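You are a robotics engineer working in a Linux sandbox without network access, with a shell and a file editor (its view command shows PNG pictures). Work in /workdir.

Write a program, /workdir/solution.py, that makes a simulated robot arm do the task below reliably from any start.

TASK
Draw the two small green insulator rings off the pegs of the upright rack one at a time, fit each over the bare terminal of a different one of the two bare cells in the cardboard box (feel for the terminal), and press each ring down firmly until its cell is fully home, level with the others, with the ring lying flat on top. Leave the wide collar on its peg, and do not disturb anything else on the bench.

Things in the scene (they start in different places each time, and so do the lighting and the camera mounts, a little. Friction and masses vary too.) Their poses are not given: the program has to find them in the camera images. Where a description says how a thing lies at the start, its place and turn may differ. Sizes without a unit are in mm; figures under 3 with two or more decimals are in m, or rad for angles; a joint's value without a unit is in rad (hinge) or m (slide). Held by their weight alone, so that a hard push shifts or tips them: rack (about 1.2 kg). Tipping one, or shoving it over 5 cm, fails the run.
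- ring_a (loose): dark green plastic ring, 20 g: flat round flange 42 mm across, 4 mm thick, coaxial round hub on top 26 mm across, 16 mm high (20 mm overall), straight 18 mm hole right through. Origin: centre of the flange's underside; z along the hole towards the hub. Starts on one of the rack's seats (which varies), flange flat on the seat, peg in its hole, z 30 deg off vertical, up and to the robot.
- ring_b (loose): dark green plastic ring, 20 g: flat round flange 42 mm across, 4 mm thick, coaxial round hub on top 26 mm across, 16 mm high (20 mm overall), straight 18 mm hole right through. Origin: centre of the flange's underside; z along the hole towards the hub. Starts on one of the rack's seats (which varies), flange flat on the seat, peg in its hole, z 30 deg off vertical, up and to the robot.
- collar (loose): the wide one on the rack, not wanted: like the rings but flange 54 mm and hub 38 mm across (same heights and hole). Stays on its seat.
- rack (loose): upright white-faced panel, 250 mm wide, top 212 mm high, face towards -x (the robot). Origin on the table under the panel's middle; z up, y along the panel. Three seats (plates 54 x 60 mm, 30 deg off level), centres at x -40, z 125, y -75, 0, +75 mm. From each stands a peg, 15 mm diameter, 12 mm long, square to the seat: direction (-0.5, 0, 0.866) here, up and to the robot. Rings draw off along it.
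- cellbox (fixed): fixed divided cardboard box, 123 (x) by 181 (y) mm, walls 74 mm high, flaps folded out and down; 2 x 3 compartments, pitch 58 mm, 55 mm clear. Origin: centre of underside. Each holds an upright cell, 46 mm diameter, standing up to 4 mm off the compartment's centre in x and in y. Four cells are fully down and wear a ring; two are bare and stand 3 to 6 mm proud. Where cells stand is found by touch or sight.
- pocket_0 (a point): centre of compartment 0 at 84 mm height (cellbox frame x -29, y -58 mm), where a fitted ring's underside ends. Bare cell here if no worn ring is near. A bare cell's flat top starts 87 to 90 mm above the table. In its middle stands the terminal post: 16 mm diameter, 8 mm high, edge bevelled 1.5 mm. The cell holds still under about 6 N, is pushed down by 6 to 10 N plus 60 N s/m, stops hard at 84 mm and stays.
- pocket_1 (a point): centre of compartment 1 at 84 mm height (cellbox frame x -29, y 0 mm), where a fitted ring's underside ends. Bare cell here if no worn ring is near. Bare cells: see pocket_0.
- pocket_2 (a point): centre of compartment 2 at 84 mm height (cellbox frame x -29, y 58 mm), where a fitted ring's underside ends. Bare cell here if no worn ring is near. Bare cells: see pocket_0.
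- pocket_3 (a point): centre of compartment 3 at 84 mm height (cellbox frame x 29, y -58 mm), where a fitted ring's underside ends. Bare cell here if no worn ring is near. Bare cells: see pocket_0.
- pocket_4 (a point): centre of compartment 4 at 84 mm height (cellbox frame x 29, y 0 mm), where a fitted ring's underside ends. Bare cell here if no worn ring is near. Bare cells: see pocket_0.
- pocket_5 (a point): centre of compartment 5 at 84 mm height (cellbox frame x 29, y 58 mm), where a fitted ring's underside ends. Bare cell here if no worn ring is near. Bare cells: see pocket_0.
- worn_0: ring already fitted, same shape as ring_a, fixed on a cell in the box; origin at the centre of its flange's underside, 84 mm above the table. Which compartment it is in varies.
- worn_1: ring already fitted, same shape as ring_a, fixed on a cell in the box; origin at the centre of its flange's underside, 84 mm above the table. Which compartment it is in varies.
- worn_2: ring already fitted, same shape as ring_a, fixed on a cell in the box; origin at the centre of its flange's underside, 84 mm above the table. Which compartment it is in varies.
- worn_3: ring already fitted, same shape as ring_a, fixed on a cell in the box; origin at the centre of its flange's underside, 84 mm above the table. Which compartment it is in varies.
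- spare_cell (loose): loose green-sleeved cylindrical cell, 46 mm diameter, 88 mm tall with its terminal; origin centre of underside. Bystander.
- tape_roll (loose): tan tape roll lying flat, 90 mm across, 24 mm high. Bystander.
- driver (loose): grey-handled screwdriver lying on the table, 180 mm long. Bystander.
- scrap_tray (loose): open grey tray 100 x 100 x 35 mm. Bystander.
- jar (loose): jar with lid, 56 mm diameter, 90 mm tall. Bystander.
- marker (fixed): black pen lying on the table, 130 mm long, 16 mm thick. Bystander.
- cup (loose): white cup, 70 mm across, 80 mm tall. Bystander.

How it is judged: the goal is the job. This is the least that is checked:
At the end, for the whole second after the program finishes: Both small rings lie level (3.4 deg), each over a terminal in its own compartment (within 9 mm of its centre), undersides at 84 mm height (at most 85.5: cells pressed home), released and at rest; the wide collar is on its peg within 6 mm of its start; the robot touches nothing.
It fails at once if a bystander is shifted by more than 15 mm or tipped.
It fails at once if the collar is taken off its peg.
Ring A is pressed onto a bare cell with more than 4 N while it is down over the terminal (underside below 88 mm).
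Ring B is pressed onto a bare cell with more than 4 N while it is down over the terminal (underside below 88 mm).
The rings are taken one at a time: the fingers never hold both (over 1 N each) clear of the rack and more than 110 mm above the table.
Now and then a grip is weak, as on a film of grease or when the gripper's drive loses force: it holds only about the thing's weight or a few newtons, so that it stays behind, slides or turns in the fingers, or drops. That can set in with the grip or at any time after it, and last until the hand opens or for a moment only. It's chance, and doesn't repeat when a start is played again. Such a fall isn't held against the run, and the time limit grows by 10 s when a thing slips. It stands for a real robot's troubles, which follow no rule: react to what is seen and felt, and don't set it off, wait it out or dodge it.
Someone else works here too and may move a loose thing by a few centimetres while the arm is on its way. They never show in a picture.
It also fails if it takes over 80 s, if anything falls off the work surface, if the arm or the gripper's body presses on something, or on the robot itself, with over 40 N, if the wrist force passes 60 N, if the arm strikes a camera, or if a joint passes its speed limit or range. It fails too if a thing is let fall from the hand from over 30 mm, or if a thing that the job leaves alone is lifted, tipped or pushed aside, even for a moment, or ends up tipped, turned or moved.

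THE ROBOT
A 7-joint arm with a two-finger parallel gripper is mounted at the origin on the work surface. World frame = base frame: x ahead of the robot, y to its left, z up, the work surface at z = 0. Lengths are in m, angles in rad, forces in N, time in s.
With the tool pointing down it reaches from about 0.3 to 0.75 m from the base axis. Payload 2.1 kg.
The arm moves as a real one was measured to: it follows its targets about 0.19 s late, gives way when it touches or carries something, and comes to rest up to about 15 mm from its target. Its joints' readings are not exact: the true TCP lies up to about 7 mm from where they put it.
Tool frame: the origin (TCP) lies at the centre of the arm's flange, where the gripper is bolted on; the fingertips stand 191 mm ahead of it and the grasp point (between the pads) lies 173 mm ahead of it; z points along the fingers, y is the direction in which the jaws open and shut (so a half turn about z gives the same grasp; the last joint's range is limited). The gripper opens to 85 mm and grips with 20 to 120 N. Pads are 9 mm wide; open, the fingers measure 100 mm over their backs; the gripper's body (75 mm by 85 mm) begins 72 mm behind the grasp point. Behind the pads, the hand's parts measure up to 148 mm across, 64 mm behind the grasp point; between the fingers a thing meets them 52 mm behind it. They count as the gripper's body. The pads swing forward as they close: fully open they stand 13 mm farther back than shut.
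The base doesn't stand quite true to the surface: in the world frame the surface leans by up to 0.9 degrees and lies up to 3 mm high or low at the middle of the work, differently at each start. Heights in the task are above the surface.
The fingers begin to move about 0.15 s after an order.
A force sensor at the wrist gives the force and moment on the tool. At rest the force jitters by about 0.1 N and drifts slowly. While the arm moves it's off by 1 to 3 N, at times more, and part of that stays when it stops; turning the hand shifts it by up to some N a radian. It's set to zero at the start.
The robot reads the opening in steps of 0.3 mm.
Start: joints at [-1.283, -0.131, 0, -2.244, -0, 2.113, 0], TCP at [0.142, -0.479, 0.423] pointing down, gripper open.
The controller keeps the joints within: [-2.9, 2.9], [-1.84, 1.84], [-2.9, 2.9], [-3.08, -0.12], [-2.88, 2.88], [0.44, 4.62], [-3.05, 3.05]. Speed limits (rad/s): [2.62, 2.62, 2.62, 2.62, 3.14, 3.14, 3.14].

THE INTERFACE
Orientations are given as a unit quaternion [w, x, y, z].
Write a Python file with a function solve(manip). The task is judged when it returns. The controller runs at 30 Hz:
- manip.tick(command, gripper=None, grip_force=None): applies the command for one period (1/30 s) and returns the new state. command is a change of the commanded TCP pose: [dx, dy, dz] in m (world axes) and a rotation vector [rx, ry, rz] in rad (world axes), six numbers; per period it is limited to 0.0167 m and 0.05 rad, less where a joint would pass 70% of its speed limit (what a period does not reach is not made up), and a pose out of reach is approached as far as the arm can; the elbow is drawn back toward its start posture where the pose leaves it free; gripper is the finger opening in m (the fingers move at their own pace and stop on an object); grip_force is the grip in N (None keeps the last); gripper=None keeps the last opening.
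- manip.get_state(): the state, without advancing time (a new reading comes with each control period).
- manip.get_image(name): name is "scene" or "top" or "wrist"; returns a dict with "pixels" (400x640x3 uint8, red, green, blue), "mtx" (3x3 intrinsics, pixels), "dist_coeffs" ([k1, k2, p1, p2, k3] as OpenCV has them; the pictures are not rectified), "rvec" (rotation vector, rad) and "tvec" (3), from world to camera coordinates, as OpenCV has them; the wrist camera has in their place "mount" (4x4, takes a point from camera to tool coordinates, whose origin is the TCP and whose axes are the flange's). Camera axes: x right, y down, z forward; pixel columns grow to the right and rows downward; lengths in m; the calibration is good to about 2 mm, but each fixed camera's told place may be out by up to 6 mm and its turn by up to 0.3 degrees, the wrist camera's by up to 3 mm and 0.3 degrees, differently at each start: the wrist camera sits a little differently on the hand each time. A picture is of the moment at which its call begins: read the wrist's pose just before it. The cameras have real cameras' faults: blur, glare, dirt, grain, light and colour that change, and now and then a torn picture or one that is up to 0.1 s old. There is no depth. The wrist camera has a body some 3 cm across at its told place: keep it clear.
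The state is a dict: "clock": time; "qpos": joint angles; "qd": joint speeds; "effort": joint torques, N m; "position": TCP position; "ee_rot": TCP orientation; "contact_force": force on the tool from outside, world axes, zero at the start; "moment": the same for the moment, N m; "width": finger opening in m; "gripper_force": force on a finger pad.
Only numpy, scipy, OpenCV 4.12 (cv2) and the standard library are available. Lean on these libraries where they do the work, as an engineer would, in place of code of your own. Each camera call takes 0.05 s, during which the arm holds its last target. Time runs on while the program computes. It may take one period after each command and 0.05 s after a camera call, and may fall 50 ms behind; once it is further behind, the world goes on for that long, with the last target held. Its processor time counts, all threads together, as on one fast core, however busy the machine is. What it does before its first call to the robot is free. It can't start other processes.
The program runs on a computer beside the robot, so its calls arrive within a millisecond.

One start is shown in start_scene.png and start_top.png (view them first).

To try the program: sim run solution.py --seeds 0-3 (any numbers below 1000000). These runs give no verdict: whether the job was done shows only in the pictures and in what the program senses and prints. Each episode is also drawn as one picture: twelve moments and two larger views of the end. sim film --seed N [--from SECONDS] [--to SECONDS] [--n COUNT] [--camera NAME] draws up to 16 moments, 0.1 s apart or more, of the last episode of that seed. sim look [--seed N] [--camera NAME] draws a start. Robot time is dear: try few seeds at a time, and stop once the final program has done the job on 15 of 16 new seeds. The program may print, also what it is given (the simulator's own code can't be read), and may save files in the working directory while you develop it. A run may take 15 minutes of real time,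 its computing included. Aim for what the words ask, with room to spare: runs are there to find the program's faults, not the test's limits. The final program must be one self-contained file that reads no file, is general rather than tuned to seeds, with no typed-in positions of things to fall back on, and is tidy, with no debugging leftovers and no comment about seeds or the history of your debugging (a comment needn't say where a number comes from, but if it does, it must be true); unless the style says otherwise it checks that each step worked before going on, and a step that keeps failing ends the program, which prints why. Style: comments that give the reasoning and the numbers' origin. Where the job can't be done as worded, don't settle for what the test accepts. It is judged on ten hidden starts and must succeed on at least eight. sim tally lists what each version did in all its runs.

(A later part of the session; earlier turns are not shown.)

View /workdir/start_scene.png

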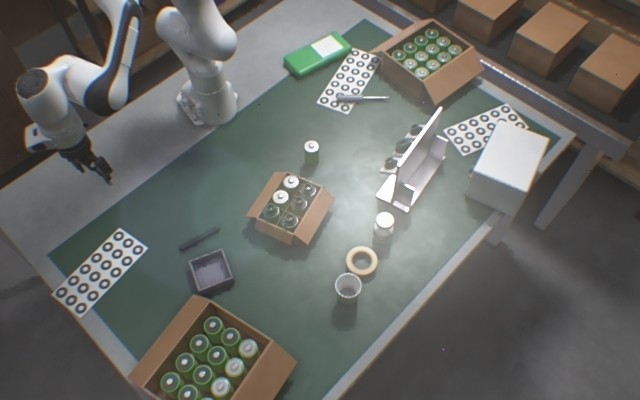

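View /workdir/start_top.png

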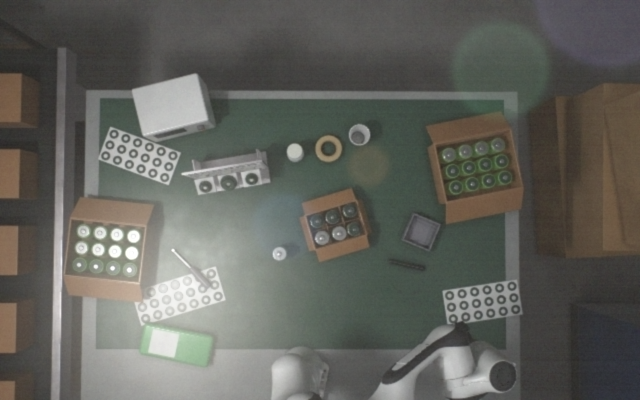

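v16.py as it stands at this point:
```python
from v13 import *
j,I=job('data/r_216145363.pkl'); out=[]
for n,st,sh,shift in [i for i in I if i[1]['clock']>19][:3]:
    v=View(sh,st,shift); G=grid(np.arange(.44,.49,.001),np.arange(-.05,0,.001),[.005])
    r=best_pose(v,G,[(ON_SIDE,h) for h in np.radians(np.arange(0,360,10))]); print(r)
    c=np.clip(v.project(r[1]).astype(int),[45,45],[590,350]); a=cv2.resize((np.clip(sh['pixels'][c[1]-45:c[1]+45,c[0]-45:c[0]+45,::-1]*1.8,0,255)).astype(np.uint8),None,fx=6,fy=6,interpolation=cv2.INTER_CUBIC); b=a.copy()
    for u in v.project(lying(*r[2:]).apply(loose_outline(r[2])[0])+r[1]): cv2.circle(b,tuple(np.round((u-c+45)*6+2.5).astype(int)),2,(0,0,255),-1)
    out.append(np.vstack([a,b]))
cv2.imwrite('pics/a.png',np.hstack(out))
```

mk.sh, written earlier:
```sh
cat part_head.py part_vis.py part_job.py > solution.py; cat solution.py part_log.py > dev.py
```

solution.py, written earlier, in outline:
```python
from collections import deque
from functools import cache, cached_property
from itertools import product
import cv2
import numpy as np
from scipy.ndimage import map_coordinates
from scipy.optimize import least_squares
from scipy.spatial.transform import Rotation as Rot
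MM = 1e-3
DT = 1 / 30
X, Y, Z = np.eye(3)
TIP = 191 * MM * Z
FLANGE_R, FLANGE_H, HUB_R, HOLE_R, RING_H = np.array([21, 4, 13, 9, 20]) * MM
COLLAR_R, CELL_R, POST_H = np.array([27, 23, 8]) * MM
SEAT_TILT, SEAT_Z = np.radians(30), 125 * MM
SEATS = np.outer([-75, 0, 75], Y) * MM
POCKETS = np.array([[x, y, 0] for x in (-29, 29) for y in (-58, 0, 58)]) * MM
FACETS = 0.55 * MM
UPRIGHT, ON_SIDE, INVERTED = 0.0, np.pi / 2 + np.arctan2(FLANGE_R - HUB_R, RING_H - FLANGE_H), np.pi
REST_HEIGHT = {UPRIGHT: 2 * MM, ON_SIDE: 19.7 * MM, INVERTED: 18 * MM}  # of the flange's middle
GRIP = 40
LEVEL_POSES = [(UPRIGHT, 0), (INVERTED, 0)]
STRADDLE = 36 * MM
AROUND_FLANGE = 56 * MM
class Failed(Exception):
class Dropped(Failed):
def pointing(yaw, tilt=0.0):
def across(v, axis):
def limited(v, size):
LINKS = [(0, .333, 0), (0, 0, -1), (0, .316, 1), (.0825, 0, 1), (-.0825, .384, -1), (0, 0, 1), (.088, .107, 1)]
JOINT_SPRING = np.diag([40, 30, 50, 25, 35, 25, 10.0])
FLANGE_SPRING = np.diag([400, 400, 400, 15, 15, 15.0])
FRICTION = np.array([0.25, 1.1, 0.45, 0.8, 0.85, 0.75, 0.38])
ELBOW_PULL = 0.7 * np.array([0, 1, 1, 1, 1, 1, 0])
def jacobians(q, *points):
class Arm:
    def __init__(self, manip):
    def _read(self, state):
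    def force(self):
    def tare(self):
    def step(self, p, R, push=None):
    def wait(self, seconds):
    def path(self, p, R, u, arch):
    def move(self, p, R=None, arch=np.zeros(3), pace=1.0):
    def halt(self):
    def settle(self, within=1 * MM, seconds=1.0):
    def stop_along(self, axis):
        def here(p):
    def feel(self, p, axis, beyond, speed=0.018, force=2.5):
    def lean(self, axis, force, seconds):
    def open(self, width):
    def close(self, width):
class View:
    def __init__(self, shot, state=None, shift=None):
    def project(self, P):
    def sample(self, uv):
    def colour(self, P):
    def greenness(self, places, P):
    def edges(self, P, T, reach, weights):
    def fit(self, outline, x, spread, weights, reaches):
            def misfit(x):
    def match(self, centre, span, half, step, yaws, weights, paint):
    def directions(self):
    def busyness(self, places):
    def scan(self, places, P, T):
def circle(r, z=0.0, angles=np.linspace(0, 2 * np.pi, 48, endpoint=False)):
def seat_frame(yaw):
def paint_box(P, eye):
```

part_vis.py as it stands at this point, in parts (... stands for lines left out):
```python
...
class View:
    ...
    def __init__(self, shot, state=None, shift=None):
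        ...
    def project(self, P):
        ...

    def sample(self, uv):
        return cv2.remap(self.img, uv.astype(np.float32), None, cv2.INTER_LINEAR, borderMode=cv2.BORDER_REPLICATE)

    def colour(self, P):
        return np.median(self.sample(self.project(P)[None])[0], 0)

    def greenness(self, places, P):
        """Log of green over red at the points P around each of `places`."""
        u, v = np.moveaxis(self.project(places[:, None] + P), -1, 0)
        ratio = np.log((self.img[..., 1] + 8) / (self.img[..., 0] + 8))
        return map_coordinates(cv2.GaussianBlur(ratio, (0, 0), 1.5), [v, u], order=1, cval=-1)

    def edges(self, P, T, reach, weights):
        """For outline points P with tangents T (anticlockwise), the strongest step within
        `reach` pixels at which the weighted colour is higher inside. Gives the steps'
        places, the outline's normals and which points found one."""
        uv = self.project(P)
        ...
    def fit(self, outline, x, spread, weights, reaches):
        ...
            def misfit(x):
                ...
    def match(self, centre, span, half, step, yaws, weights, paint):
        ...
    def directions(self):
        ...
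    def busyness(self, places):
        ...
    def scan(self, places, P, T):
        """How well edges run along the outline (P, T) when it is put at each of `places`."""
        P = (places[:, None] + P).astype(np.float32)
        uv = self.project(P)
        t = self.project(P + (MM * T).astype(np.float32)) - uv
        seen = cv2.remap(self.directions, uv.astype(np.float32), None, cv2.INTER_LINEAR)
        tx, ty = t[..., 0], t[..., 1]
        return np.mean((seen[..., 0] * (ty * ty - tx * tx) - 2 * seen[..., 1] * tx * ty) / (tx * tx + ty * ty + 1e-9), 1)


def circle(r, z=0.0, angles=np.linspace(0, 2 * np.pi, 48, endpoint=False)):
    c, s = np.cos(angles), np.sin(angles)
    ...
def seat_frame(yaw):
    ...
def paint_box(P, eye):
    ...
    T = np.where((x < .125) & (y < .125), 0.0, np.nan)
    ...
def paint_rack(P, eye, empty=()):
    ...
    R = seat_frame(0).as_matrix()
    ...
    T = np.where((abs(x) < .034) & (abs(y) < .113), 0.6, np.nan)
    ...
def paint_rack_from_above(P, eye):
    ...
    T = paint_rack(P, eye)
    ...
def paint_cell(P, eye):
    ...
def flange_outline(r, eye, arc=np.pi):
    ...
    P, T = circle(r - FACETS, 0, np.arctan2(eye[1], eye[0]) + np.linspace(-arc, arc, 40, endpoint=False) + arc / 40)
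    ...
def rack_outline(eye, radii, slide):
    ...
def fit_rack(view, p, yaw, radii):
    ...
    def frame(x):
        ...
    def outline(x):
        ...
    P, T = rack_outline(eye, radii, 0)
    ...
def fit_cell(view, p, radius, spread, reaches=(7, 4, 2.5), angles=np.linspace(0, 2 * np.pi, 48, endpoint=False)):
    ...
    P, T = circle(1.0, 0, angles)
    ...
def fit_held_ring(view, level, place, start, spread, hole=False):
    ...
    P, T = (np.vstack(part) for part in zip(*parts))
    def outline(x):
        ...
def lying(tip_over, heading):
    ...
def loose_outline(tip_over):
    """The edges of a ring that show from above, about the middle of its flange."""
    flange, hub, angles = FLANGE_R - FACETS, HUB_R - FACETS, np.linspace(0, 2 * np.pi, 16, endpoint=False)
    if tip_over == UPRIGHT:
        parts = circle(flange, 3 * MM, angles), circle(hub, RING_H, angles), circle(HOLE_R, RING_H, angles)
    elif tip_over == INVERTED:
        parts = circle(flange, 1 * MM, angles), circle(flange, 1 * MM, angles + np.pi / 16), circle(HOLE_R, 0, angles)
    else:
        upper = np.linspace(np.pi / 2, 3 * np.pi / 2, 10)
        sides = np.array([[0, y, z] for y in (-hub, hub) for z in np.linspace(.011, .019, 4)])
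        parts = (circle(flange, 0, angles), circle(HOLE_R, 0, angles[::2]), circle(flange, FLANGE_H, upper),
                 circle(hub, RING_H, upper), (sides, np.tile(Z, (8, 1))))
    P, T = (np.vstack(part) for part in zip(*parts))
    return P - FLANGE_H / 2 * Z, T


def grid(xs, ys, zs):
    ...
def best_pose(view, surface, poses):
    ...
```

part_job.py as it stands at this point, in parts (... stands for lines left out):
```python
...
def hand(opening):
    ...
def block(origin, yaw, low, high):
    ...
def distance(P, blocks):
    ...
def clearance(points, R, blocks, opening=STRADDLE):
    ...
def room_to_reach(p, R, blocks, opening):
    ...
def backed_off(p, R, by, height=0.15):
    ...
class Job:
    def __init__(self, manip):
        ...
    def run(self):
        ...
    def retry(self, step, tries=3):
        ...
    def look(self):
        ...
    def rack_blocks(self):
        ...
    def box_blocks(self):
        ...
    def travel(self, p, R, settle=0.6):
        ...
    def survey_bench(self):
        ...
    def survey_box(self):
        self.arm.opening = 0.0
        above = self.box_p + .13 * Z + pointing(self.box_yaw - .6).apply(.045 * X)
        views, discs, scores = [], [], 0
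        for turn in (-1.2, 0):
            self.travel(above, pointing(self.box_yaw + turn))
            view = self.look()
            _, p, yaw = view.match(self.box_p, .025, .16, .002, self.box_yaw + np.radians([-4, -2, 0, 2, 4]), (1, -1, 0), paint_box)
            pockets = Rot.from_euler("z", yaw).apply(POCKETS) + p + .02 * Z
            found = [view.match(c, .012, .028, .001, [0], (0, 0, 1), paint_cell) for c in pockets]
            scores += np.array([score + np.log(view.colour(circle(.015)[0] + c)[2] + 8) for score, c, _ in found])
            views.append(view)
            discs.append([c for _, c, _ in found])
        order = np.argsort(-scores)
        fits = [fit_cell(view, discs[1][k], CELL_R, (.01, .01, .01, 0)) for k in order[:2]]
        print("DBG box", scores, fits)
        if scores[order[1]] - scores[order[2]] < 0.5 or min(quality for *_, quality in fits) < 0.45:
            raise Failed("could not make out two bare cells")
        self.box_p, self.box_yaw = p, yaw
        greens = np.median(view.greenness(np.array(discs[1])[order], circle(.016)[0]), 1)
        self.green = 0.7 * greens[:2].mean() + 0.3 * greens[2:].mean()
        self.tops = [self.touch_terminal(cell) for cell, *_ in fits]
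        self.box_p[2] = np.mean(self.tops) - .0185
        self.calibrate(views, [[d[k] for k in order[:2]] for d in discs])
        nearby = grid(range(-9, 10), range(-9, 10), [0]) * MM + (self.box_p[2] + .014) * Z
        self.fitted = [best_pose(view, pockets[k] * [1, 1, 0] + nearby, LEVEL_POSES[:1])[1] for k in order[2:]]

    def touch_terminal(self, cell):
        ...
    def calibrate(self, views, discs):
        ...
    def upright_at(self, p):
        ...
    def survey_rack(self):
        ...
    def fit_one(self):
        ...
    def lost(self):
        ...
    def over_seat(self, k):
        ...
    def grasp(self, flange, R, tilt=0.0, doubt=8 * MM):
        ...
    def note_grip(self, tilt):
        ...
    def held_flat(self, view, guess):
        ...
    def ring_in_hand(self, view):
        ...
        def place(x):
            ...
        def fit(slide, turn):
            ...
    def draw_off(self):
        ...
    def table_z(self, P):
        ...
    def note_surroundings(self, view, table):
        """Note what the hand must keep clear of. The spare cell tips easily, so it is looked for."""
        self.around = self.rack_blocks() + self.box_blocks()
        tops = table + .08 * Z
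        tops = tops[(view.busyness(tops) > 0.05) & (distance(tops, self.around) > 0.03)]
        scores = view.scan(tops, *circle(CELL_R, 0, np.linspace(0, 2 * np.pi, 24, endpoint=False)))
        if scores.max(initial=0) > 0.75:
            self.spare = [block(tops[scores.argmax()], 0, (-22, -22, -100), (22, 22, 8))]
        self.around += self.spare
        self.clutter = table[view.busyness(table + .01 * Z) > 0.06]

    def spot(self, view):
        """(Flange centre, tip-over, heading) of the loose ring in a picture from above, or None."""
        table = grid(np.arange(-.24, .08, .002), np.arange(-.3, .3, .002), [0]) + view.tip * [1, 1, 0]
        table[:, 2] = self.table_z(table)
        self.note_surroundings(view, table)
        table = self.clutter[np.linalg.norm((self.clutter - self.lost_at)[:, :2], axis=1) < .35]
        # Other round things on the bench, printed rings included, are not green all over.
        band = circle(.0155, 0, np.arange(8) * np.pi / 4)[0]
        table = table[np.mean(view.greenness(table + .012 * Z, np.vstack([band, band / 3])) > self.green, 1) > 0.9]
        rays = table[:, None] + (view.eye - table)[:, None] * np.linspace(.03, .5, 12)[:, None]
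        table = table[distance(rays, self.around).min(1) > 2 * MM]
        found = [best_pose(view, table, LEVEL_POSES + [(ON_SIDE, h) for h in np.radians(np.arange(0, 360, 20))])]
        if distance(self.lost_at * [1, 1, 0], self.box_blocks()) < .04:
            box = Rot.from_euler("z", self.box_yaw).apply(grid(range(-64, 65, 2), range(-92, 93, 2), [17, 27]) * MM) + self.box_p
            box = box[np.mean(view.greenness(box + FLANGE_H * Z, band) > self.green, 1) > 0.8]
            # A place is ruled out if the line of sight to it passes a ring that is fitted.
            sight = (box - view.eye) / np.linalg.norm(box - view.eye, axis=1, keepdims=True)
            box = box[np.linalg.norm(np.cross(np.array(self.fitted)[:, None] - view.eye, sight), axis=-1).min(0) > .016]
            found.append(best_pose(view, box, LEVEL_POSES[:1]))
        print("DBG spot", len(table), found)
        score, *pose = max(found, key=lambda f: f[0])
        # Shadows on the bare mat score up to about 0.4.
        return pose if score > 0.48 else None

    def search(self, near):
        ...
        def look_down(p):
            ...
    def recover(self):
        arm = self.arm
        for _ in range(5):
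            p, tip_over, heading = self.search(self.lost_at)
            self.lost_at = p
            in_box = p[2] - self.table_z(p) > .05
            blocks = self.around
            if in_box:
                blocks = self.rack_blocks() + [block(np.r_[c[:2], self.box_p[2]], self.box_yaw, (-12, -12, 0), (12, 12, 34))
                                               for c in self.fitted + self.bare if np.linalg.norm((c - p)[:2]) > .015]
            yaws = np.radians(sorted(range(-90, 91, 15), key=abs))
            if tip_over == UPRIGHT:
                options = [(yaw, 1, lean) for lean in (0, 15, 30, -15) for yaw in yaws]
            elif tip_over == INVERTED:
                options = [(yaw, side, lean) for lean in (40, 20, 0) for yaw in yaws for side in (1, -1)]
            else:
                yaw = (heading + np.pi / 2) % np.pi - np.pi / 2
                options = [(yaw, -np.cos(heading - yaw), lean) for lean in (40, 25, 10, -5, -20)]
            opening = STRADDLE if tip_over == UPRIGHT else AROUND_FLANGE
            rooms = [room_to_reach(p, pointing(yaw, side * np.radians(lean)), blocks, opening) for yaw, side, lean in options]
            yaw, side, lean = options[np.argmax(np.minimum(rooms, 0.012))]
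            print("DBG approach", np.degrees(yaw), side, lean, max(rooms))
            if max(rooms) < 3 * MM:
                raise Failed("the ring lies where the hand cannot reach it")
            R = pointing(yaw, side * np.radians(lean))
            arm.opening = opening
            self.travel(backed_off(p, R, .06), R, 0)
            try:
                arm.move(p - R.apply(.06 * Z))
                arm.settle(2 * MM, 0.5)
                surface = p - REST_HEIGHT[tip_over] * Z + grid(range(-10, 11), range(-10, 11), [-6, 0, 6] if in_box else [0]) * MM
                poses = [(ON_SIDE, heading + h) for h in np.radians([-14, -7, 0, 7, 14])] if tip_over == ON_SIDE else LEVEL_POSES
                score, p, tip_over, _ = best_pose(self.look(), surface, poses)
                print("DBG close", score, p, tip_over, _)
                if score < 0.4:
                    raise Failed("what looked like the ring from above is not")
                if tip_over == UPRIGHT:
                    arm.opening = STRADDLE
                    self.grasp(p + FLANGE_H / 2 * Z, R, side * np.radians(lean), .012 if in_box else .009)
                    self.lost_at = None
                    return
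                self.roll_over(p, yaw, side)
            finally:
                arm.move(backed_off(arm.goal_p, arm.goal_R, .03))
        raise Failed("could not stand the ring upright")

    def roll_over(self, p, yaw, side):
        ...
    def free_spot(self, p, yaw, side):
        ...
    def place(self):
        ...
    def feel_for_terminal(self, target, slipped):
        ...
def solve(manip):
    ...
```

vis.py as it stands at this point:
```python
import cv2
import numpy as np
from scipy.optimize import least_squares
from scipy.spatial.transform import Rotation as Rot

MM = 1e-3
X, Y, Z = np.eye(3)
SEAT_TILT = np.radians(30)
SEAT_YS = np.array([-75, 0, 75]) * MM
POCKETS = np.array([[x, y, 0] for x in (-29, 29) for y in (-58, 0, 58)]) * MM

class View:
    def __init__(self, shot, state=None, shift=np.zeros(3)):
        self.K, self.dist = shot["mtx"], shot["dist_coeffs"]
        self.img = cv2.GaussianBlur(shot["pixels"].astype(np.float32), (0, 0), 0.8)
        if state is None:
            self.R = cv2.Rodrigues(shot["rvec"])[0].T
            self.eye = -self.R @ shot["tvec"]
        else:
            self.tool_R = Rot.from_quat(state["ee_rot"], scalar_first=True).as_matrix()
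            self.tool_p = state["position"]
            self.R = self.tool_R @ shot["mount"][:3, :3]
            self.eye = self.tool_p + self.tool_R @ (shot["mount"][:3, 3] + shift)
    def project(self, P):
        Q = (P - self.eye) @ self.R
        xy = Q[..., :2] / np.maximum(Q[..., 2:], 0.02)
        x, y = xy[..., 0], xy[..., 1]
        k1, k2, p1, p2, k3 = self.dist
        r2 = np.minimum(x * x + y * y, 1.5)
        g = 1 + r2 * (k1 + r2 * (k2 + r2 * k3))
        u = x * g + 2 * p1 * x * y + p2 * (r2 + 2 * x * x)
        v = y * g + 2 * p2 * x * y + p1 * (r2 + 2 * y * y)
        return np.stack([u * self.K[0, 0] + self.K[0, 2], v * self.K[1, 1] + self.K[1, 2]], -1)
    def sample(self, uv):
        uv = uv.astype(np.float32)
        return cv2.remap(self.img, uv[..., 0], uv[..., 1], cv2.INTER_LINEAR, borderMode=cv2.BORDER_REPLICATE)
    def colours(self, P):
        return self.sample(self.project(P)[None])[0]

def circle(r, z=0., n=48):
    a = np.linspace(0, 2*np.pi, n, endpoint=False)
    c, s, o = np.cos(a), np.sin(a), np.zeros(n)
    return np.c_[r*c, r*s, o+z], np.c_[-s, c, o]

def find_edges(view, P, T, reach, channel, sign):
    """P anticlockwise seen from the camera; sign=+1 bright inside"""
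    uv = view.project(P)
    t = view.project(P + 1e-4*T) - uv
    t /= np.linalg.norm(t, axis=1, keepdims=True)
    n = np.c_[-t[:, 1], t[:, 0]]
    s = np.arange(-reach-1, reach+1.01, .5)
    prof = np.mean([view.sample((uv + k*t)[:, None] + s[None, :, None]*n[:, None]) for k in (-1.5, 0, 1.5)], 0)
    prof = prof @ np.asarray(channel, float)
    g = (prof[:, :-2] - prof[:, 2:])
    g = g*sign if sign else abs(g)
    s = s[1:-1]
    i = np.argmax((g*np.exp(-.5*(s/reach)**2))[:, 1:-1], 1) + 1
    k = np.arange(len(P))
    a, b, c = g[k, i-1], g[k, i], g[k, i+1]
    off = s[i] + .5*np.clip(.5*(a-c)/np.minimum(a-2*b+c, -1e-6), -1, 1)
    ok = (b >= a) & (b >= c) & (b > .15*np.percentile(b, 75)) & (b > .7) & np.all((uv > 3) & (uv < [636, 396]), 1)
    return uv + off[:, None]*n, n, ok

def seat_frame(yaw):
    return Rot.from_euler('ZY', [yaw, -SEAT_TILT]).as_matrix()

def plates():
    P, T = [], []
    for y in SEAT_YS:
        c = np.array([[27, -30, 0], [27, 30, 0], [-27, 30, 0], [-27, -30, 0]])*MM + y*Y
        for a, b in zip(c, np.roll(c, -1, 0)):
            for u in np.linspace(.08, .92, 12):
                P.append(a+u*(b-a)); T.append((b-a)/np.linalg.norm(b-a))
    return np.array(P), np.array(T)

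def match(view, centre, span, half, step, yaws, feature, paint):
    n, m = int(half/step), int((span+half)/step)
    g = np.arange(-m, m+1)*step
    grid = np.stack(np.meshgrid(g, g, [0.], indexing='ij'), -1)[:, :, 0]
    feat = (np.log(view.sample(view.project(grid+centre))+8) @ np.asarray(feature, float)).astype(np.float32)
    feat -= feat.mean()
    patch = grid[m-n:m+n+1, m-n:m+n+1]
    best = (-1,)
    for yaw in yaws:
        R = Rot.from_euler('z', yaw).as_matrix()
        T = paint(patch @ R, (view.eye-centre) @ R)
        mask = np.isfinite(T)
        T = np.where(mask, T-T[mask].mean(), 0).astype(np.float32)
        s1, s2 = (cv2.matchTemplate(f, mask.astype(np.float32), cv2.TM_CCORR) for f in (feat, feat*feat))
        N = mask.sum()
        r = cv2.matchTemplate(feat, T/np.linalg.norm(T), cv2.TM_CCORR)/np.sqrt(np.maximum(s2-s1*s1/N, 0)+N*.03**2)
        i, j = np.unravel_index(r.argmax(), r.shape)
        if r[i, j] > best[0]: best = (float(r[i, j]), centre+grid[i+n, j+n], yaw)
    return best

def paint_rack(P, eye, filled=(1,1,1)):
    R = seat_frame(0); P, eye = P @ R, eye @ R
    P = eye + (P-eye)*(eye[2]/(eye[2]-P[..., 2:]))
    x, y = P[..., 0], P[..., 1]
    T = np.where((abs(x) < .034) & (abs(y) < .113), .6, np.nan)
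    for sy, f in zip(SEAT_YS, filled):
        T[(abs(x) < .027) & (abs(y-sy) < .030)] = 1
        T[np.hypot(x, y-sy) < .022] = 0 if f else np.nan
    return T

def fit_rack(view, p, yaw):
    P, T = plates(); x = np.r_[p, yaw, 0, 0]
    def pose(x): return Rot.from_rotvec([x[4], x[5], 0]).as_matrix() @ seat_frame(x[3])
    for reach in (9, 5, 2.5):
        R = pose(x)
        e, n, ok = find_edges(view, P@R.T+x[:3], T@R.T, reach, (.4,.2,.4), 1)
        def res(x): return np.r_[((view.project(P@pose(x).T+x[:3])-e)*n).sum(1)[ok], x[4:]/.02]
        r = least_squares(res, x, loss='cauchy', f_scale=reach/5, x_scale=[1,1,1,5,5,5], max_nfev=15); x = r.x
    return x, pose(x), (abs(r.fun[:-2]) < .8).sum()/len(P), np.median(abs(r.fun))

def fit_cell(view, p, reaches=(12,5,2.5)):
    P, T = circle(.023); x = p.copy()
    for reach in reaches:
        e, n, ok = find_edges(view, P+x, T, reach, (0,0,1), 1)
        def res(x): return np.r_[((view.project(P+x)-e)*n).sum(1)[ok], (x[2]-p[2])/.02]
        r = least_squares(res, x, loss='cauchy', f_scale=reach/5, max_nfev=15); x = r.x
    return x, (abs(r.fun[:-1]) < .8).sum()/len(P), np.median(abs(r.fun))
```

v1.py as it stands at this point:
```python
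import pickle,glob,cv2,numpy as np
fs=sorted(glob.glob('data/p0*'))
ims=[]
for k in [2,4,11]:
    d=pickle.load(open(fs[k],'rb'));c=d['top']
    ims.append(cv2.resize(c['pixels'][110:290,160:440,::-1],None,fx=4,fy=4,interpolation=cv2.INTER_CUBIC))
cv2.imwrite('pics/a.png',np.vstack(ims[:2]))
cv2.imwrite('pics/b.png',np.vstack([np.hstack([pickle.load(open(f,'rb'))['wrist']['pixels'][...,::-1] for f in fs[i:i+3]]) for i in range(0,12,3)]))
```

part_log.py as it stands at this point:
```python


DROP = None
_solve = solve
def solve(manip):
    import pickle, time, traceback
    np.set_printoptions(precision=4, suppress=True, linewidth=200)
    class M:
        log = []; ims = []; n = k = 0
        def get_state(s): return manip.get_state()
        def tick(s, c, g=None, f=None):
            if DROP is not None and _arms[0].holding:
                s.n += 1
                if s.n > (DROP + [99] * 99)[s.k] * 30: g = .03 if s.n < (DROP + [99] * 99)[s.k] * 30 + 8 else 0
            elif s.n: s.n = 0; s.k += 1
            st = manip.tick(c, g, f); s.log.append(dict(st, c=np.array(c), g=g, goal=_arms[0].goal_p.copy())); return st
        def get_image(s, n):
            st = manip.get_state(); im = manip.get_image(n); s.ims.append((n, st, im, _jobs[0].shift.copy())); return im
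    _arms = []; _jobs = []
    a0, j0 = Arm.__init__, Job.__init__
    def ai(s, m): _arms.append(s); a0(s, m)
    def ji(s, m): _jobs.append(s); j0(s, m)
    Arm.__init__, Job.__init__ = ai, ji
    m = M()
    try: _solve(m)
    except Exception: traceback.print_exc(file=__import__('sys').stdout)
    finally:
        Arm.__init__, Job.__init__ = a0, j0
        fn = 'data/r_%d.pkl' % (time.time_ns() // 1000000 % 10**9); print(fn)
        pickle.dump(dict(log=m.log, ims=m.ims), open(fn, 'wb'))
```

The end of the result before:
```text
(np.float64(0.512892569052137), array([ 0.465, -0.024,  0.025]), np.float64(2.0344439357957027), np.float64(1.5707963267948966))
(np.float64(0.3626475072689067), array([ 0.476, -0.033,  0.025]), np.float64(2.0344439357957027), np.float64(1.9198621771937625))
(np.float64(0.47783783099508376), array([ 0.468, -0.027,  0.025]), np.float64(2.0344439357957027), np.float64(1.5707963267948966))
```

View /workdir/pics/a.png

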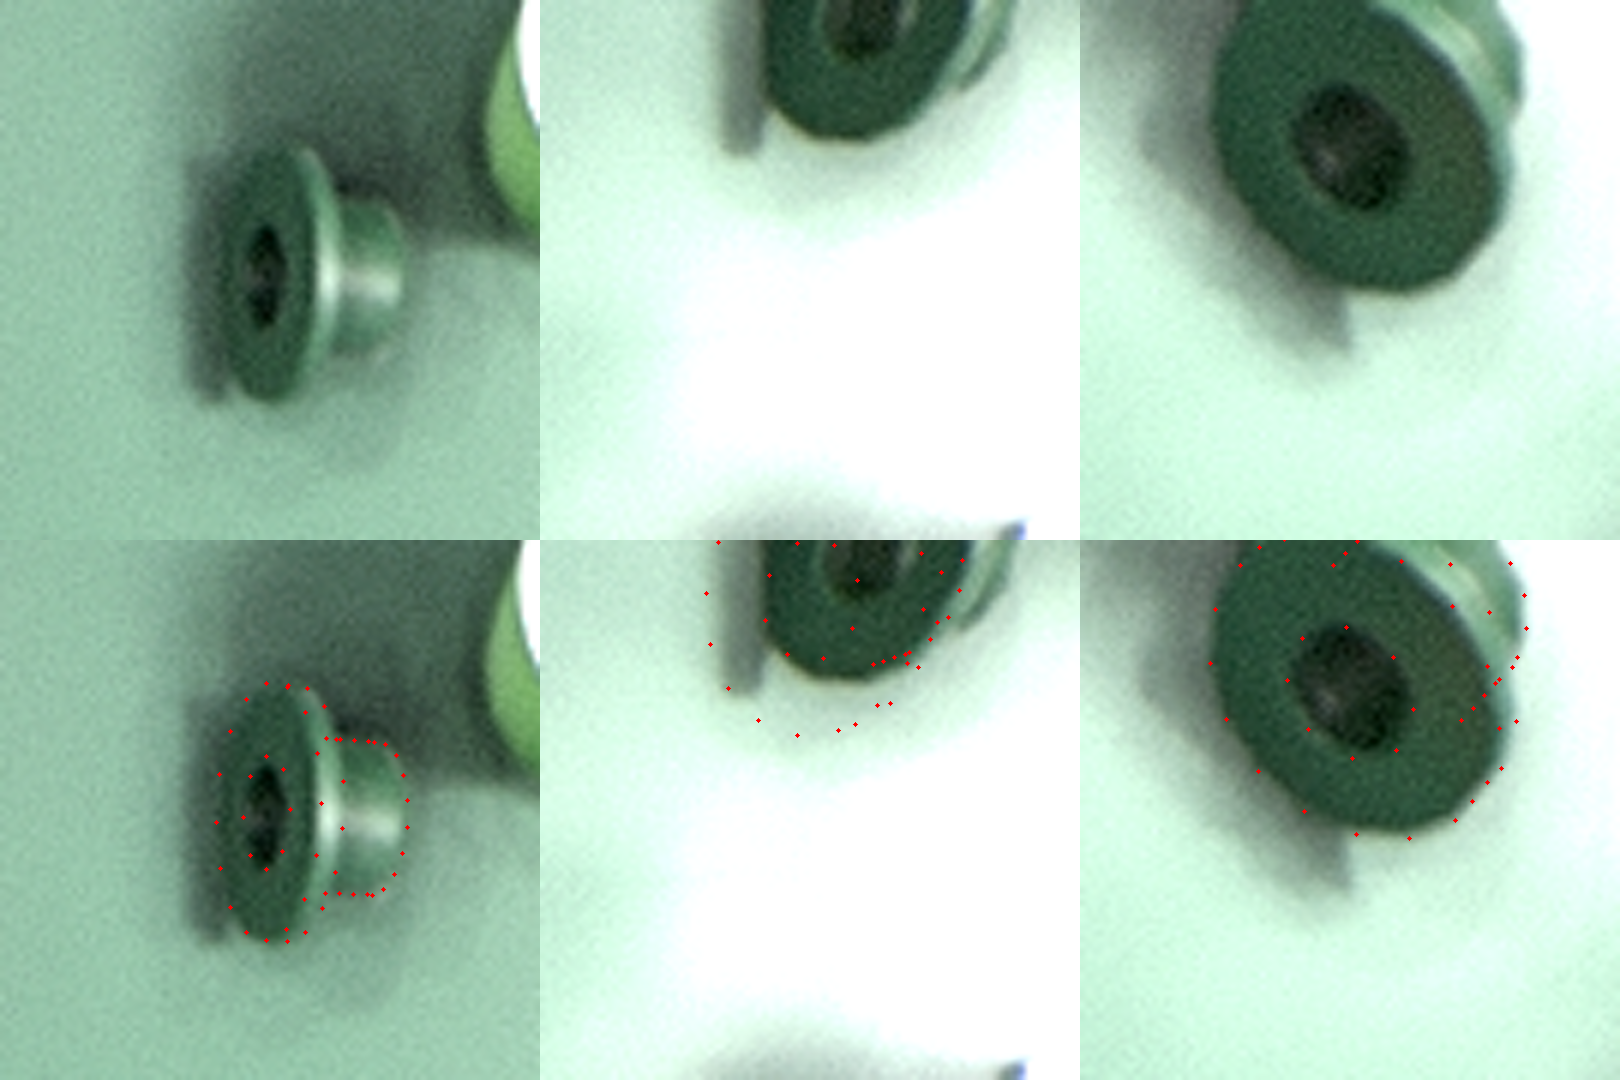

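```bash
cd /workdir; python3 - <<'E'
s=open('part_vis.py').read()
s=s.replace('''    def greenness(self, places, P):
        """Log of green over red at the points P around each of `places`."""
        u, v = np.moveaxis(self.project(places[:, None] + P), -1, 0)
        ratio = np.log((self.img[..., 1] + 8) / (self.img[..., 0] + 8))
        return map_coordinates(cv2.GaussianBlur(ratio, (0, 0), 1.5), [v, u], order=1, cval=-1)
''','''    def tone(self, places, P, weights):
        """Weighted log colour at the points P around each of `places`; NaN outside the picture."""
        u, v = np.moveaxis(self.project(places[:, None] + P), -1, 0)
        tones = cv2.GaussianBlur(np.log(self.img + 8) @ np.asarray(weights, np.float32), (0, 0), 1.2)
        return map_coordinates(tones, [v, u], order=1, cval=np.nan)
''')
s=s.replace("circle(HOLE_R, 0, angles[::2]), circle(flange, FLANGE_H, upper),","circle(HOLE_R - FACETS, 0, angles[::2]), circle(flange, FLANGE_H, upper[::2]),").replace("np.linspace(.011, .019, 4)","(.013, .017)").replace("np.tile(Z, (8, 1))","np.tile(Z, (4, 1))")
s+='''def refine_pose(view, p, tip_over, heading, reach, rises=(0,)):
    """best_pose on a millimetre grid around a pose that is roughly right."""
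    surface = p - REST_HEIGHT[tip_over] * Z + grid(range(-reach, reach + 1), range(-reach, reach + 1), rises) * MM
    on_side = [(ON_SIDE, heading + h) for h in np.radians(range(-15, 16, 5))]
    return best_pose(view, surface, on_side if tip_over == ON_SIDE else LEVEL_POSES)


'''
open('part_vis.py','w').write(s)
s=open('part_job.py').read()
s=s.replace("view.greenness(np.array(discs[1])[order], circle(.016)[0])","view.tone(np.array(discs[1])[order], circle(.016)[0], GREEN)").replace("greens = np.median","greens = np.nanmedian")
s=s.replace("view.greenness(table + .012 * Z, np.vstack([band, band / 3])) > self.green, 1) > 0.9]","""view.tone(table + .012 * Z, np.vstack([band, band / 3]), GREEN) > self.green, 1) > 0.9]
        # The hole is darker than the bench around the ring, even if some of that is in shadow.
        middle, outside = (view.tone(table + .018 * Z, band * k, (0, 1, 0)) for k in (0.25, 2.3))
        table = table[np.sort(middle, 1)[:, 1] < np.sort(outside, 1)[:, 1] - 0.1]""")
s=s.replace("view.greenness(box + FLANGE_H * Z, band)","view.tone(box + FLANGE_H * Z, band, GREEN)")
s=s.replace("[(ON_SIDE, h) for h in np.radians(np.arange(0, 360, 20))])]\n","[(ON_SIDE, h) for h in np.radians(np.arange(0, 360, 15))])]\n        if found[0][0] > 0:\n            found = [refine_pose(view, *found[0][1:], 3)]\n")
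a=s.index("                surface = p - REST_HEIGHT"); b=s.index('                print("DBG close"')
s=s[:a]+"                score, p, tip_over, _ = refine_pose(self.look(), p, tip_over, heading, 10, (-6, 0, 6) if in_box else (0,))\n"+s[b:]
s=s.replace("self.spare = [block(tops[scores.argmax()], 0, (-22, -22, -100), (22, 22, 8))]","self.spare.append(block(tops[scores.argmax()], 0, (-22, -22, -100), (22, 22, 8)))")
open('part_job.py','w').write(s)
s=open('part_head.py').read()
s=s.replace("GRIP = 40","GREEN = (-1, 1, 0)\nGRIP = 40")
open('part_head.py','w').write(s)
E
sh mk.sh; cat >> v13.py <<'E'
E
sed -i 's/^        im=sh/        if r: \n            q=r[0]; ot=solution.best_pose; solution.best_pose=lambda v,S,P:ot(v,S[np.linalg.norm((S-q)[:,:2],axis=1)>.04],P); j.spot(v); solution.best_pose=ot\n        im=sh/' v13.py; OMP_NUM_THREADS=1 python3 v13.py data/r_215141949.pkl data/r_215158259.pkl data/r_215220530.pkl data/r_216145363.pkl data/r_216187367.pkl data/r_216140314.pkl data/r_216145458.pkl data/r_215631176.pkl | sed 's/np.float..//g; s/array//g' | grep -v "=>"
```

```text
data/r_215141949.pkl
DBG spot 1214 [((0.6285274884617554), ([0.521, 0.238, 0.003]), 0.0, 0)]
DBG spot 1214 [((0.638704256023487), ([0.398, 0.345, 0.02 ]), (2.0344439357957027), (4.537856055185257))]
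DBG spot 1611 [((0.7407556449245186), ([0.526, 0.234, 0.003]), 0.0, 0)]
DBG spot 1611 [((0.6845124620875103), ([0.494, 0.096, 0.003]), 0.0, 0)]
data/r_215158259.pkl
DBG spot 924 [((0.693374605802665), ([ 0.366, -0.041,  0.008]), 0.0, 0), ((0.2751567075223639), ([ 0.482, -0.322,  0.105]), 0.0, 0)]
DBG spot 924 [((0.33949571302510595), ([ 0.506, -0.14 ,  0.026]), (2.0344439357957027), (4.276056667386108)), ((0.2751567075223639), ([ 0.482, -0.322,  0.105]), 0.0, 0)]
DBG spot 977 [((0.6634642000400502), ([0.568, 0.112, 0.009]), 0.0, 0)]
DBG spot 977 [((0.36032540878245095), ([ 0.508, -0.177,  0.026]), (2.0344439357957027), (4.799655442984406))]
data/r_215220530.pkl
DBG spot 841 [((0.817498185027654), ([0.493, 0.058, 0.025]), 3.141592653589793, 0)]
DBG spot 841 [((0.27582641318112905), ([ 0.434, -0.014,  0.024]), 3.141592653589793, 0)]
DBG spot 668 [((0.5677886458709832), ([ 0.61 , -0.001,  0.026]), (2.0344439357957027), (4.71238898038469)), ((0.658886394734077), ([ 0.541, -0.184,  0.093]), 0.0, 0)]
DBG spot 668 [((0.5677886458709832), ([ 0.61 , -0.001,  0.026]), (2.0344439357957027), (4.71238898038469)), ((0.033321134071848016), ([ 0.597, -0.108,  0.103]), 0.0, 0)]
data/r_216145363.pkl
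DBG spot 910 [((0.5493797233035699), ([ 0.465, -0.024,  0.025]), (2.0344439357957027), (1.5707963267948966))]
DBG spot 910 [((0.24501443933325473), ([ 0.609, -0.099,  0.024]), (2.0344439357957027), (4.537856055185257))]
DBG spot 931 [((0.516376169387771), ([ 0.715, -0.053,  0.025]), (2.0344439357957027), (3.577924966588376)), (0, None, None, None)]
DBG spot 931 [((0.4656530586005716), ([0.714, 0.067, 0.025]), (2.0344439357957027), (3.4033920413889427)), (0, None, None, None)]
data/r_216187367.pkl
DBG spot 721 [((0.6622769702711443), ([0.613, 0.125, 0.01 ]), 0.0, 0)]
DBG spot 721 [((0.3193383403845029), ([ 0.608, -0.064,  0.028]), (2.0344439357957027), (1.3089969389957472))]
data/r_216140314.pkl
DBG spot 205 [((0.4454171712208255), ([ 0.618, -0.188,  0.023]), (2.0344439357957027), (1.9198621771937625))]
DBG spot 100 [((0.379741751882866), ([ 0.761, -0.423,  0.023]), (2.0344439357957027), (1.2217304763960308))]
data/r_216145458.pkl
DBG spot 508 [((0.579959980382713), ([0.583, 0.205, 0.011]), 0.0, 0)]
DBG spot 508 [((0.47688640287634715), ([0.677, 0.041, 0.027]), (2.0344439357957027), (2.007128639793479))]
DBG spot 391 [((0.6088889297204138), ([0.579, 0.208, 0.011]), 0.0, 0)]
DBG spot 391 [((0.30268016658557356), ([0.66 , 0.57 , 0.028]), (2.0344439357957027), (3.0543261909900763))]
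data/r_215631176.pkl
DBG spot 1371 [((0.6858117246523295), ([0.517, 0.193, 0.003]), 0.0, 0)]
DBG spot 1371 [((0.7663181423240041), ([0.424, 0.34 , 0.021]), (2.0344439357957027), (4.537856055185257))]
DBG spot 1010 [((0.763225114684935), ([ 0.489, -0.089,  0.004]), 0.0, 0), ((0.799256896426157), ([ 0.532, -0.224,  0.102]), 0.0, 0)]
DBG spot 1010 [((0.763225114684935), ([ 0.489, -0.089,  0.004]), 0.0, 0), ((0.18725211591997795), ([ 0.486, -0.272,  0.092]), 0.0, 0)]
```

```bash
cd /workdir; python3 - <<'E'
s=open('part_vis.py').read()
a=s.index("        tx, ty = t[..., 0]"); b=s.index("\n\ndef circle")
s=s[:a]+'''        tx, ty = t[..., 0], t[..., 1]
        wanted = np.stack([ty * ty - tx * tx, -2 * tx * ty], -1) / (tx * tx + ty * ty + 1e-9)[..., None]
        # Without their mean, so that straight edges do not pass for a narrow ellipse.
        wanted -= wanted.mean(1, keepdims=True)
        return np.sum(seen * wanted, (1, 2)) / (np.sum(wanted * wanted, (1, 2)) + 1e-9)
'''+s[b:]
open('part_vis.py','w').write(s)
E
sh mk.sh; OMP_NUM_THREADS=1 python3 v13.py data/r_215141949.pkl data/r_215158259.pkl data/r_215220530.pkl data/r_216145363.pkl data/r_216187367.pkl data/r_216140314.pkl data/r_216145458.pkl data/r_215631176.pkl | sed 's/np.float..//g; s/array//g' | grep -v "=>" | cut -c1-110; python3 v16.py
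```

```text
data/r_215141949.pkl
DBG spot 1214 [((0.6283226247975074), ([0.521, 0.238, 0.003]), 0.0, 0)]
DBG spot 1214 [((0.2915002083610373), ([0.462, 0.082, 0.019]), 3.141592653589793, 0)]
DBG spot 1611 [((0.7434765276135524), ([0.525, 0.234, 0.003]), 0.0, 0)]
DBG spot 1611 [((0.683438570935279), ([0.494, 0.096, 0.003]), 0.0, 0)]
data/r_215158259.pkl
DBG spot 924 [((0.693772740389838), ([ 0.366, -0.041,  0.008]), 0.0, 0), ((0.2733109123869167), ([ 0.482, -0.3
DBG spot 924 [((0.2616999879660956), ([ 0.504, -0.142,  0.026]), (2.0344439357957027), (3.3161255787892263)), 
DBG spot 977 [((0.6630065231508107), ([0.568, 0.112, 0.009]), 0.0, 0)]
DBG spot 977 [((0.33712989465986587), ([ 0.508, -0.177,  0.026]), (2.0344439357957027), (4.799655442984406))]
data/r_215220530.pkl
DBG spot 841 [((0.8170725904881777), ([0.493, 0.058, 0.025]), 3.141592653589793, 0)]
DBG spot 841 [((0.2760791414791665), ([ 0.434, -0.014,  0.024]), 3.141592653589793, 0)]
DBG spot 668 [((0.33182824593601085), ([0.443, 0.017, 0.024]), 3.141592653589793, 0), ((0.6583487128335149), (
DBG spot 668 [((0.33182824593601085), ([0.443, 0.017, 0.024]), 3.141592653589793, 0), ((0.0326922045760377), (
data/r_216145363.pkl
DBG spot 910 [((0.5376309390220452), ([ 0.466, -0.024,  0.025]), (2.0344439357957027), (1.5707963267948966))]
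DBG spot 910 [((0.2503740389309469), ([ 0.609, -0.099,  0.024]), (2.0344439357957027), (4.537856055185257))]
DBG spot 931 [((0.3199090919264657), ([ 0.478, -0.027,  0.007]), 0.0, 0), (0, None, None, None)]
data/r_216187367.pkl
DBG spot 721 [((0.6617555282688363), ([0.613, 0.125, 0.01 ]), 0.0, 0)]
DBG spot 721 [((0.273159721289351), ([ 0.723, -0.149,  0.026]), 3.141592653589793, 0)]
data/r_216140314.pkl
DBG spot 205 [((0.3677685867684565), ([ 0.638, -0.205,  0.022]), 3.141592653589793, 0)]
DBG spot 100 [((0.20823292390390816), ([ 0.633, -0.197,  0.023]), (2.0344439357957027), (4.276056667386107))]
data/r_216145458.pkl
DBG spot 508 [((0.5805276234131765), ([0.583, 0.205, 0.011]), 0.0, 0)]
DBG spot 508 [((0.328026940544672), ([0.677, 0.041, 0.027]), (2.0344439357957027), (2.0943951023931953))]
DBG spot 391 [((0.6067743012566533), ([0.579, 0.208, 0.011]), 0.0, 0)]
DBG spot 391 [((0.22344863322526665), ([0.664, 0.599, 0.028]), (2.0344439357957027), (4.886921905584122))]
data/r_215631176.pkl
DBG spot 1371 [((0.6860191653801837), ([0.517, 0.193, 0.003]), 0.0, 0)]
DBG spot 1371 [((0.3426830971081031), ([0.431, 0.05 , 0.021]), (2.0344439357957027), (0.43633231299858233))]
DBG spot 1010 [((0.7629030450253781), ([ 0.489, -0.089,  0.004]), 0.0, 0), ((0.7993545096439976), ([ 0.532, -0
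DBG spot 1010 [((0.7629030450253781), ([ 0.489, -0.089,  0.004]), 0.0, 0), ((0.18036530665301337), ([ 0.486, -
(np.float64(0.5489883374247396), array([ 0.465, -0.024,  0.025]), np.float64(2.0344439357957027), np.float64(1.5707963267948966))
(np.float64(0.3490164554475453), array([ 0.474, -0.034,  0.025]), np.float64(2.0344439357957027), np.float64(1.5707963267948966))
(np.float64(0.5365189352607848), array([ 0.468, -0.027,  0.025]), np.float64(2.0344439357957027), np.float64(1.5707963267948966))
```

```bash
cd /workdir; sed -i 's/score > 0.48 else/score > 0.45 else/' part_job.py; sh mk.sh; cat > v17.py <<'E'
from solution import *
import pickle
I=[i for i in pickle.load(open('data/r_216187367.pkl','rb'))['ims'] if 25<i[1]['clock']<36]
cv2.imwrite('pics/b.png',np.hstack([cv2.resize(i[2]['pixels'][170:330,280:430,::-1],None,fx=3,fy=3,interpolation=cv2.INTER_CUBIC) for i in I]))
E
python3 v17.py; sed 's/^DROP = None/DROP = [0.7]/' dev.py > devd.py; sim run devd.py --seeds 13,26,27 | grep -vE "DBG (bench|box|collar|rack|hover|tops|cal|cellB|loose)|drawn" | sed 's/np.float..//g; s/array//g'
```

View /workdir/pics/b.png

```text
seed 13: ran (52.25 s, 0.77 s of it while the program computed)
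  peaks (forces smoothed over 0.04 s; joint_speed as a share of its limit): {'wrist_N': 17.87, 'joint_speed': 0.59}
  printed:
    DBG seat 0.30029115 0.8839599014380343 [-2.  0.  2.]
    DBG touch True [0.1275 0.7689 2.9748]
    DBG gripped [ 1.4518 -0.0867] 0.7037037037037037
    18.4 s: the ring slipped out of the fingers
    DBG spot 898 [((0.745284023362009), ([0.4979, 0.0086, 0.0081]), 0.0, 0)]
    DBG approach -75.0 1 -15 0.006212563920799883
    DBG close 0.7016282519019333 [0.4979 0.0076 0.0081] 0.0 0
    DBG touch True [ 0.2472 -0.3096  5.1147]
    DBG gripped [ 0.8502 -0.2994] 0.42592592592592593
    DBG flat [2.9049 0.0658] 0.7962962962962963 0.022775826892900305
    DBG slipped (([0.0025, 0.0003, 0.0023]), (0.022775826892900305)) 0.8658536585365854
    DBG down [ 0.2114 -0.0669  0.8811] [0.0321 0.5926 2.7888]
    DBG pressed -8.295515408090717 [-0.0734  0.1907 17.2604] True
    DBG seat 0.3197357 0.8627278293967118 [-1.  0.  2.]
    DBG touch True [ 1.0912 -0.4074  1.566 ]
    DBG gripped [0.7305 0.0013] 0.5555555555555556
    DBG flat [0.5627 0.1511] 0.7962962962962963 0.002831478181817954
    DBG down [ 0.036  -0.0071 -0.225 ] [-0.2769 -0.1701  2.5695]
    DBG pressed -5.310812470709164 [-0.7977  0.2325 16.8099] True
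    data/r_216456276.pkl
seed 26: ran (49.66 s, 0.53 s of it while the program computed)
  peaks (forces smoothed over 0.04 s; joint_speed as a share of its limit): {'wrist_N': 17.69, 'joint_speed': 0.64}
  printed:
    DBG seat 0.42138618 0.7005225492457869 [-2.  0.  2.]
    DBG touch True [0.4881 0.2493 1.1194]
    DBG gripped [ 0.9475 -0.2325] 0.7407407407407407
    17.7 s: the ring slipped out of the fingers
    DBG spot 379 [((0.3851444469503541), ([0.5152, 0.0017, 0.0047]), 0.0, 0)]
    DBG spot 243 [((0.6761035138805318), ([ 0.5108, -0.0021,  0.0047]), 0.0, 0)]
    DBG approach 0.0 1 0 0.03907844453655749
    DBG close 0.5286434944883251 [ 0.5098 -0.0011  0.0047] 0.0 0
    DBG touch True [0.1683 0.5842 3.0563]
    DBG gripped [-0.4113 -0.2964] 0.4444444444444444
    DBG flat [ 1.1585 -0.3246] 0.6481481481481481 -0.00030875679852012625
    DBG down [ 0.7166 -0.3152 -0.1309] [-0.2513  0.4929  3.1622]
    DBG pressed -6.062180011215834 [-0.0314  0.586  17.1601] True
    DBG seat 0.40073624 0.7439265016437616 [-2. -0.  2.]
    DBG touch True [ 0.059  -0.0125  0.8054]
    DBG gripped [ 0.4382 -0.2242] 0.7037037037037037
    DBG flat [ 0.3986 -0.4528] 0.6481481481481481 0.001775140204556793
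    DBG down [ 0.2281 -0.1112  0.0983] [-0.9473  0.5438  3.1116]
    DBG pressed -6.412608163609113 [-0.433   0.5485 16.8412] True
    data/r_216449031.pkl
seed 27: stopped at 80.00 s: out of time (80.0 s, 1.12 s of it while the program computed)
  peaks (forces smoothed over 0.04 s; joint_speed as a share of its limit): {'wrist_N': 20.92, 'joint_speed': 0.7}
  printed:
    DBG seat 0.339295 0.7509090375672292 [-1.  0.  2.]
    DBG touch True [ 0.8252  0.1136 -0.7074]
    DBG gripped [-0.6466  0.1747] 0.7222222222222222
    17.2 s: the ring slipped out of the fingers
    DBG spot 573 [((0.7089049834834724), ([0.5869, 0.2033, 0.0269]), 3.141592653589793, 0)]
    DBG approach 0.0 1 40 0.032694239381632184
    DBG close 0.5804810024300329 [0.5909 0.2043 0.0109] 0.0 0
    DBG touch True [ 6.3768  2.1909 -5.699 ]
    DBG gripped [-0.0978  0.8905] 0.2962962962962963
    DBG flat [-4.5301  0.543 ] 0.24074074074074073 0.4144100486311417
    DBG slipped (([ 0.0026, -0.0001,  0.0097]), (0.36465967770794255)) 0.7195121951219512
    DBG down [ 6.8093 -1.6414  8.8612] [-2.288   1.2355  3.6151]
    33.1 s: the ring did not go home
    DBG spot 614 [((0.21794424336436008), ([ 0.435 , -0.337 ,  0.0229]), 3.141592653589793, 0), ((0.8248007670194923), ([ 0.4821, -0.2071,  0.0934]), 0.0, 0)]
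    DBG approach 0.0 1 0 0.022747771749661826
    DBG close 0.8035954255628335 [ 0.4821 -0.2081  0.0934] 0.0 0
    DBG touch True [ 5.4191  1.0982 -0.9739]
    40.0 s: weak grip, gripping again
    DBG gripped [-1.2096  0.7126] 0.07407407407407407
    DBG flat [-2.4176  1.0675] 0.2222222222222222 -0.20642611711006964
    DBG slipped (([-0.0052, -0.    ,  0.009 ]), (-0.03695256265749248)) 0.9024390243902439
    DBG down [ 2.9957 -0.4161 -5.5045] [-1.2285  0.1033  3.0352]
    DBG pressed -6.929102589280589 [-2.4075  0.5999 16.6324] True
    DBG seat 0.44142333 0.72760968257026 [-1. -0.  2.]
    DBG touch True [ 5.4276  1.6695 -0.8509]
    DBG gripped [-4.543  -0.0242] 0.5740740740740741
    DBG flat [-5.9249  0.3634] 0.7407407407407407 -0.011854302023612227
    DBG down [ 5.1315 -0.8197  7.5639] [-0.3836  0.1279  3.0089]
    DBG down [ 5.5667 -0.9232  6.8593] [-0.4227  0.2817  5.6107]
    DBG down [ 5.5939 -0.8772  4.7041] [-0.1166  0.5476  5.6591]
    DBG pressed -1.0480127965680486 [-0.3549  0.2834 17.4806] True
    DBG gripped [-1.6111 -0.0967] 0.4074074074074074
    65.6 s: the ring did not go home
    DBG flat [-2.5759  0.3798] 0.6296296296296297 -0.12030615497695893
    DBG down [ 7.1762 -1.6567  9.8609] [ 0.7496 -0.1658  2.9512]
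    DBG down [ 8.1742 -1.9497  9.3722] [ 0.6885 -0.2918  5.7542]
    DBG down [ 8.2699 -1.9477  9.3919] [ 1.2112 -0.5492  4.6957]
    DBG down [ 8.2676 -1.833   9.4327] [ 1.3439 -0.8627  3.6229]
    DBG down [ 8.2066 -1.5622  9.4523] [ 1.3196 -0.6664  3.5505]
    DBG down [ 8.1094 -1.4489  9.4751] [ 1.7193 -0.2503  3.5061]
    DBG down [ 7.9966 -1.5276  9.5109] [ 1.5538 -0.296   3.0745]
    DBG down [ 7.855  -1.7915  9.5688] [ 1.4926 -0.3306  2.9839]
    DBG down [ 7.8458 -1.8017  9.6206] [ 1.4684 -0.3527  2.7386]
    DBG down [ 8.0105 -1.5367  9.6111] [ 1.4802 -0.8375  2.7412]
    DBG down [ 8.237  -1.2124  9.5694] [ 1.4176 -0.5755  2.5773]
    DBG down [ 8.4525 -0.9997  9.5071] [ 1.2802 -0.486   2.8172]
    DBG down [ 8.5888 -0.9444  9.4525] [ 1.3887 -0.6306  3.0845]
    DBG down [ 8.7162 -0.9645  9.4027] [ 1.1157 -0.2783  3.3392]
    DBG down [ 8.8049 -1.0398  9.3632] [ 1.2858 -0.3562  3.7311]
    DBG down [ 8.9104 -1.2245  9.3338] [ 1.2445 -0.0089  3.85  ]
    DBG down [ 9.0053 -1.5464  9.3097] [1.3451 0.0963 3.4981]
    DBG down [ 9.0314 -1.8725  9.3041] [1.2284 0.1905 3.3838]
    data/r_216516659.pkl
3 run
```

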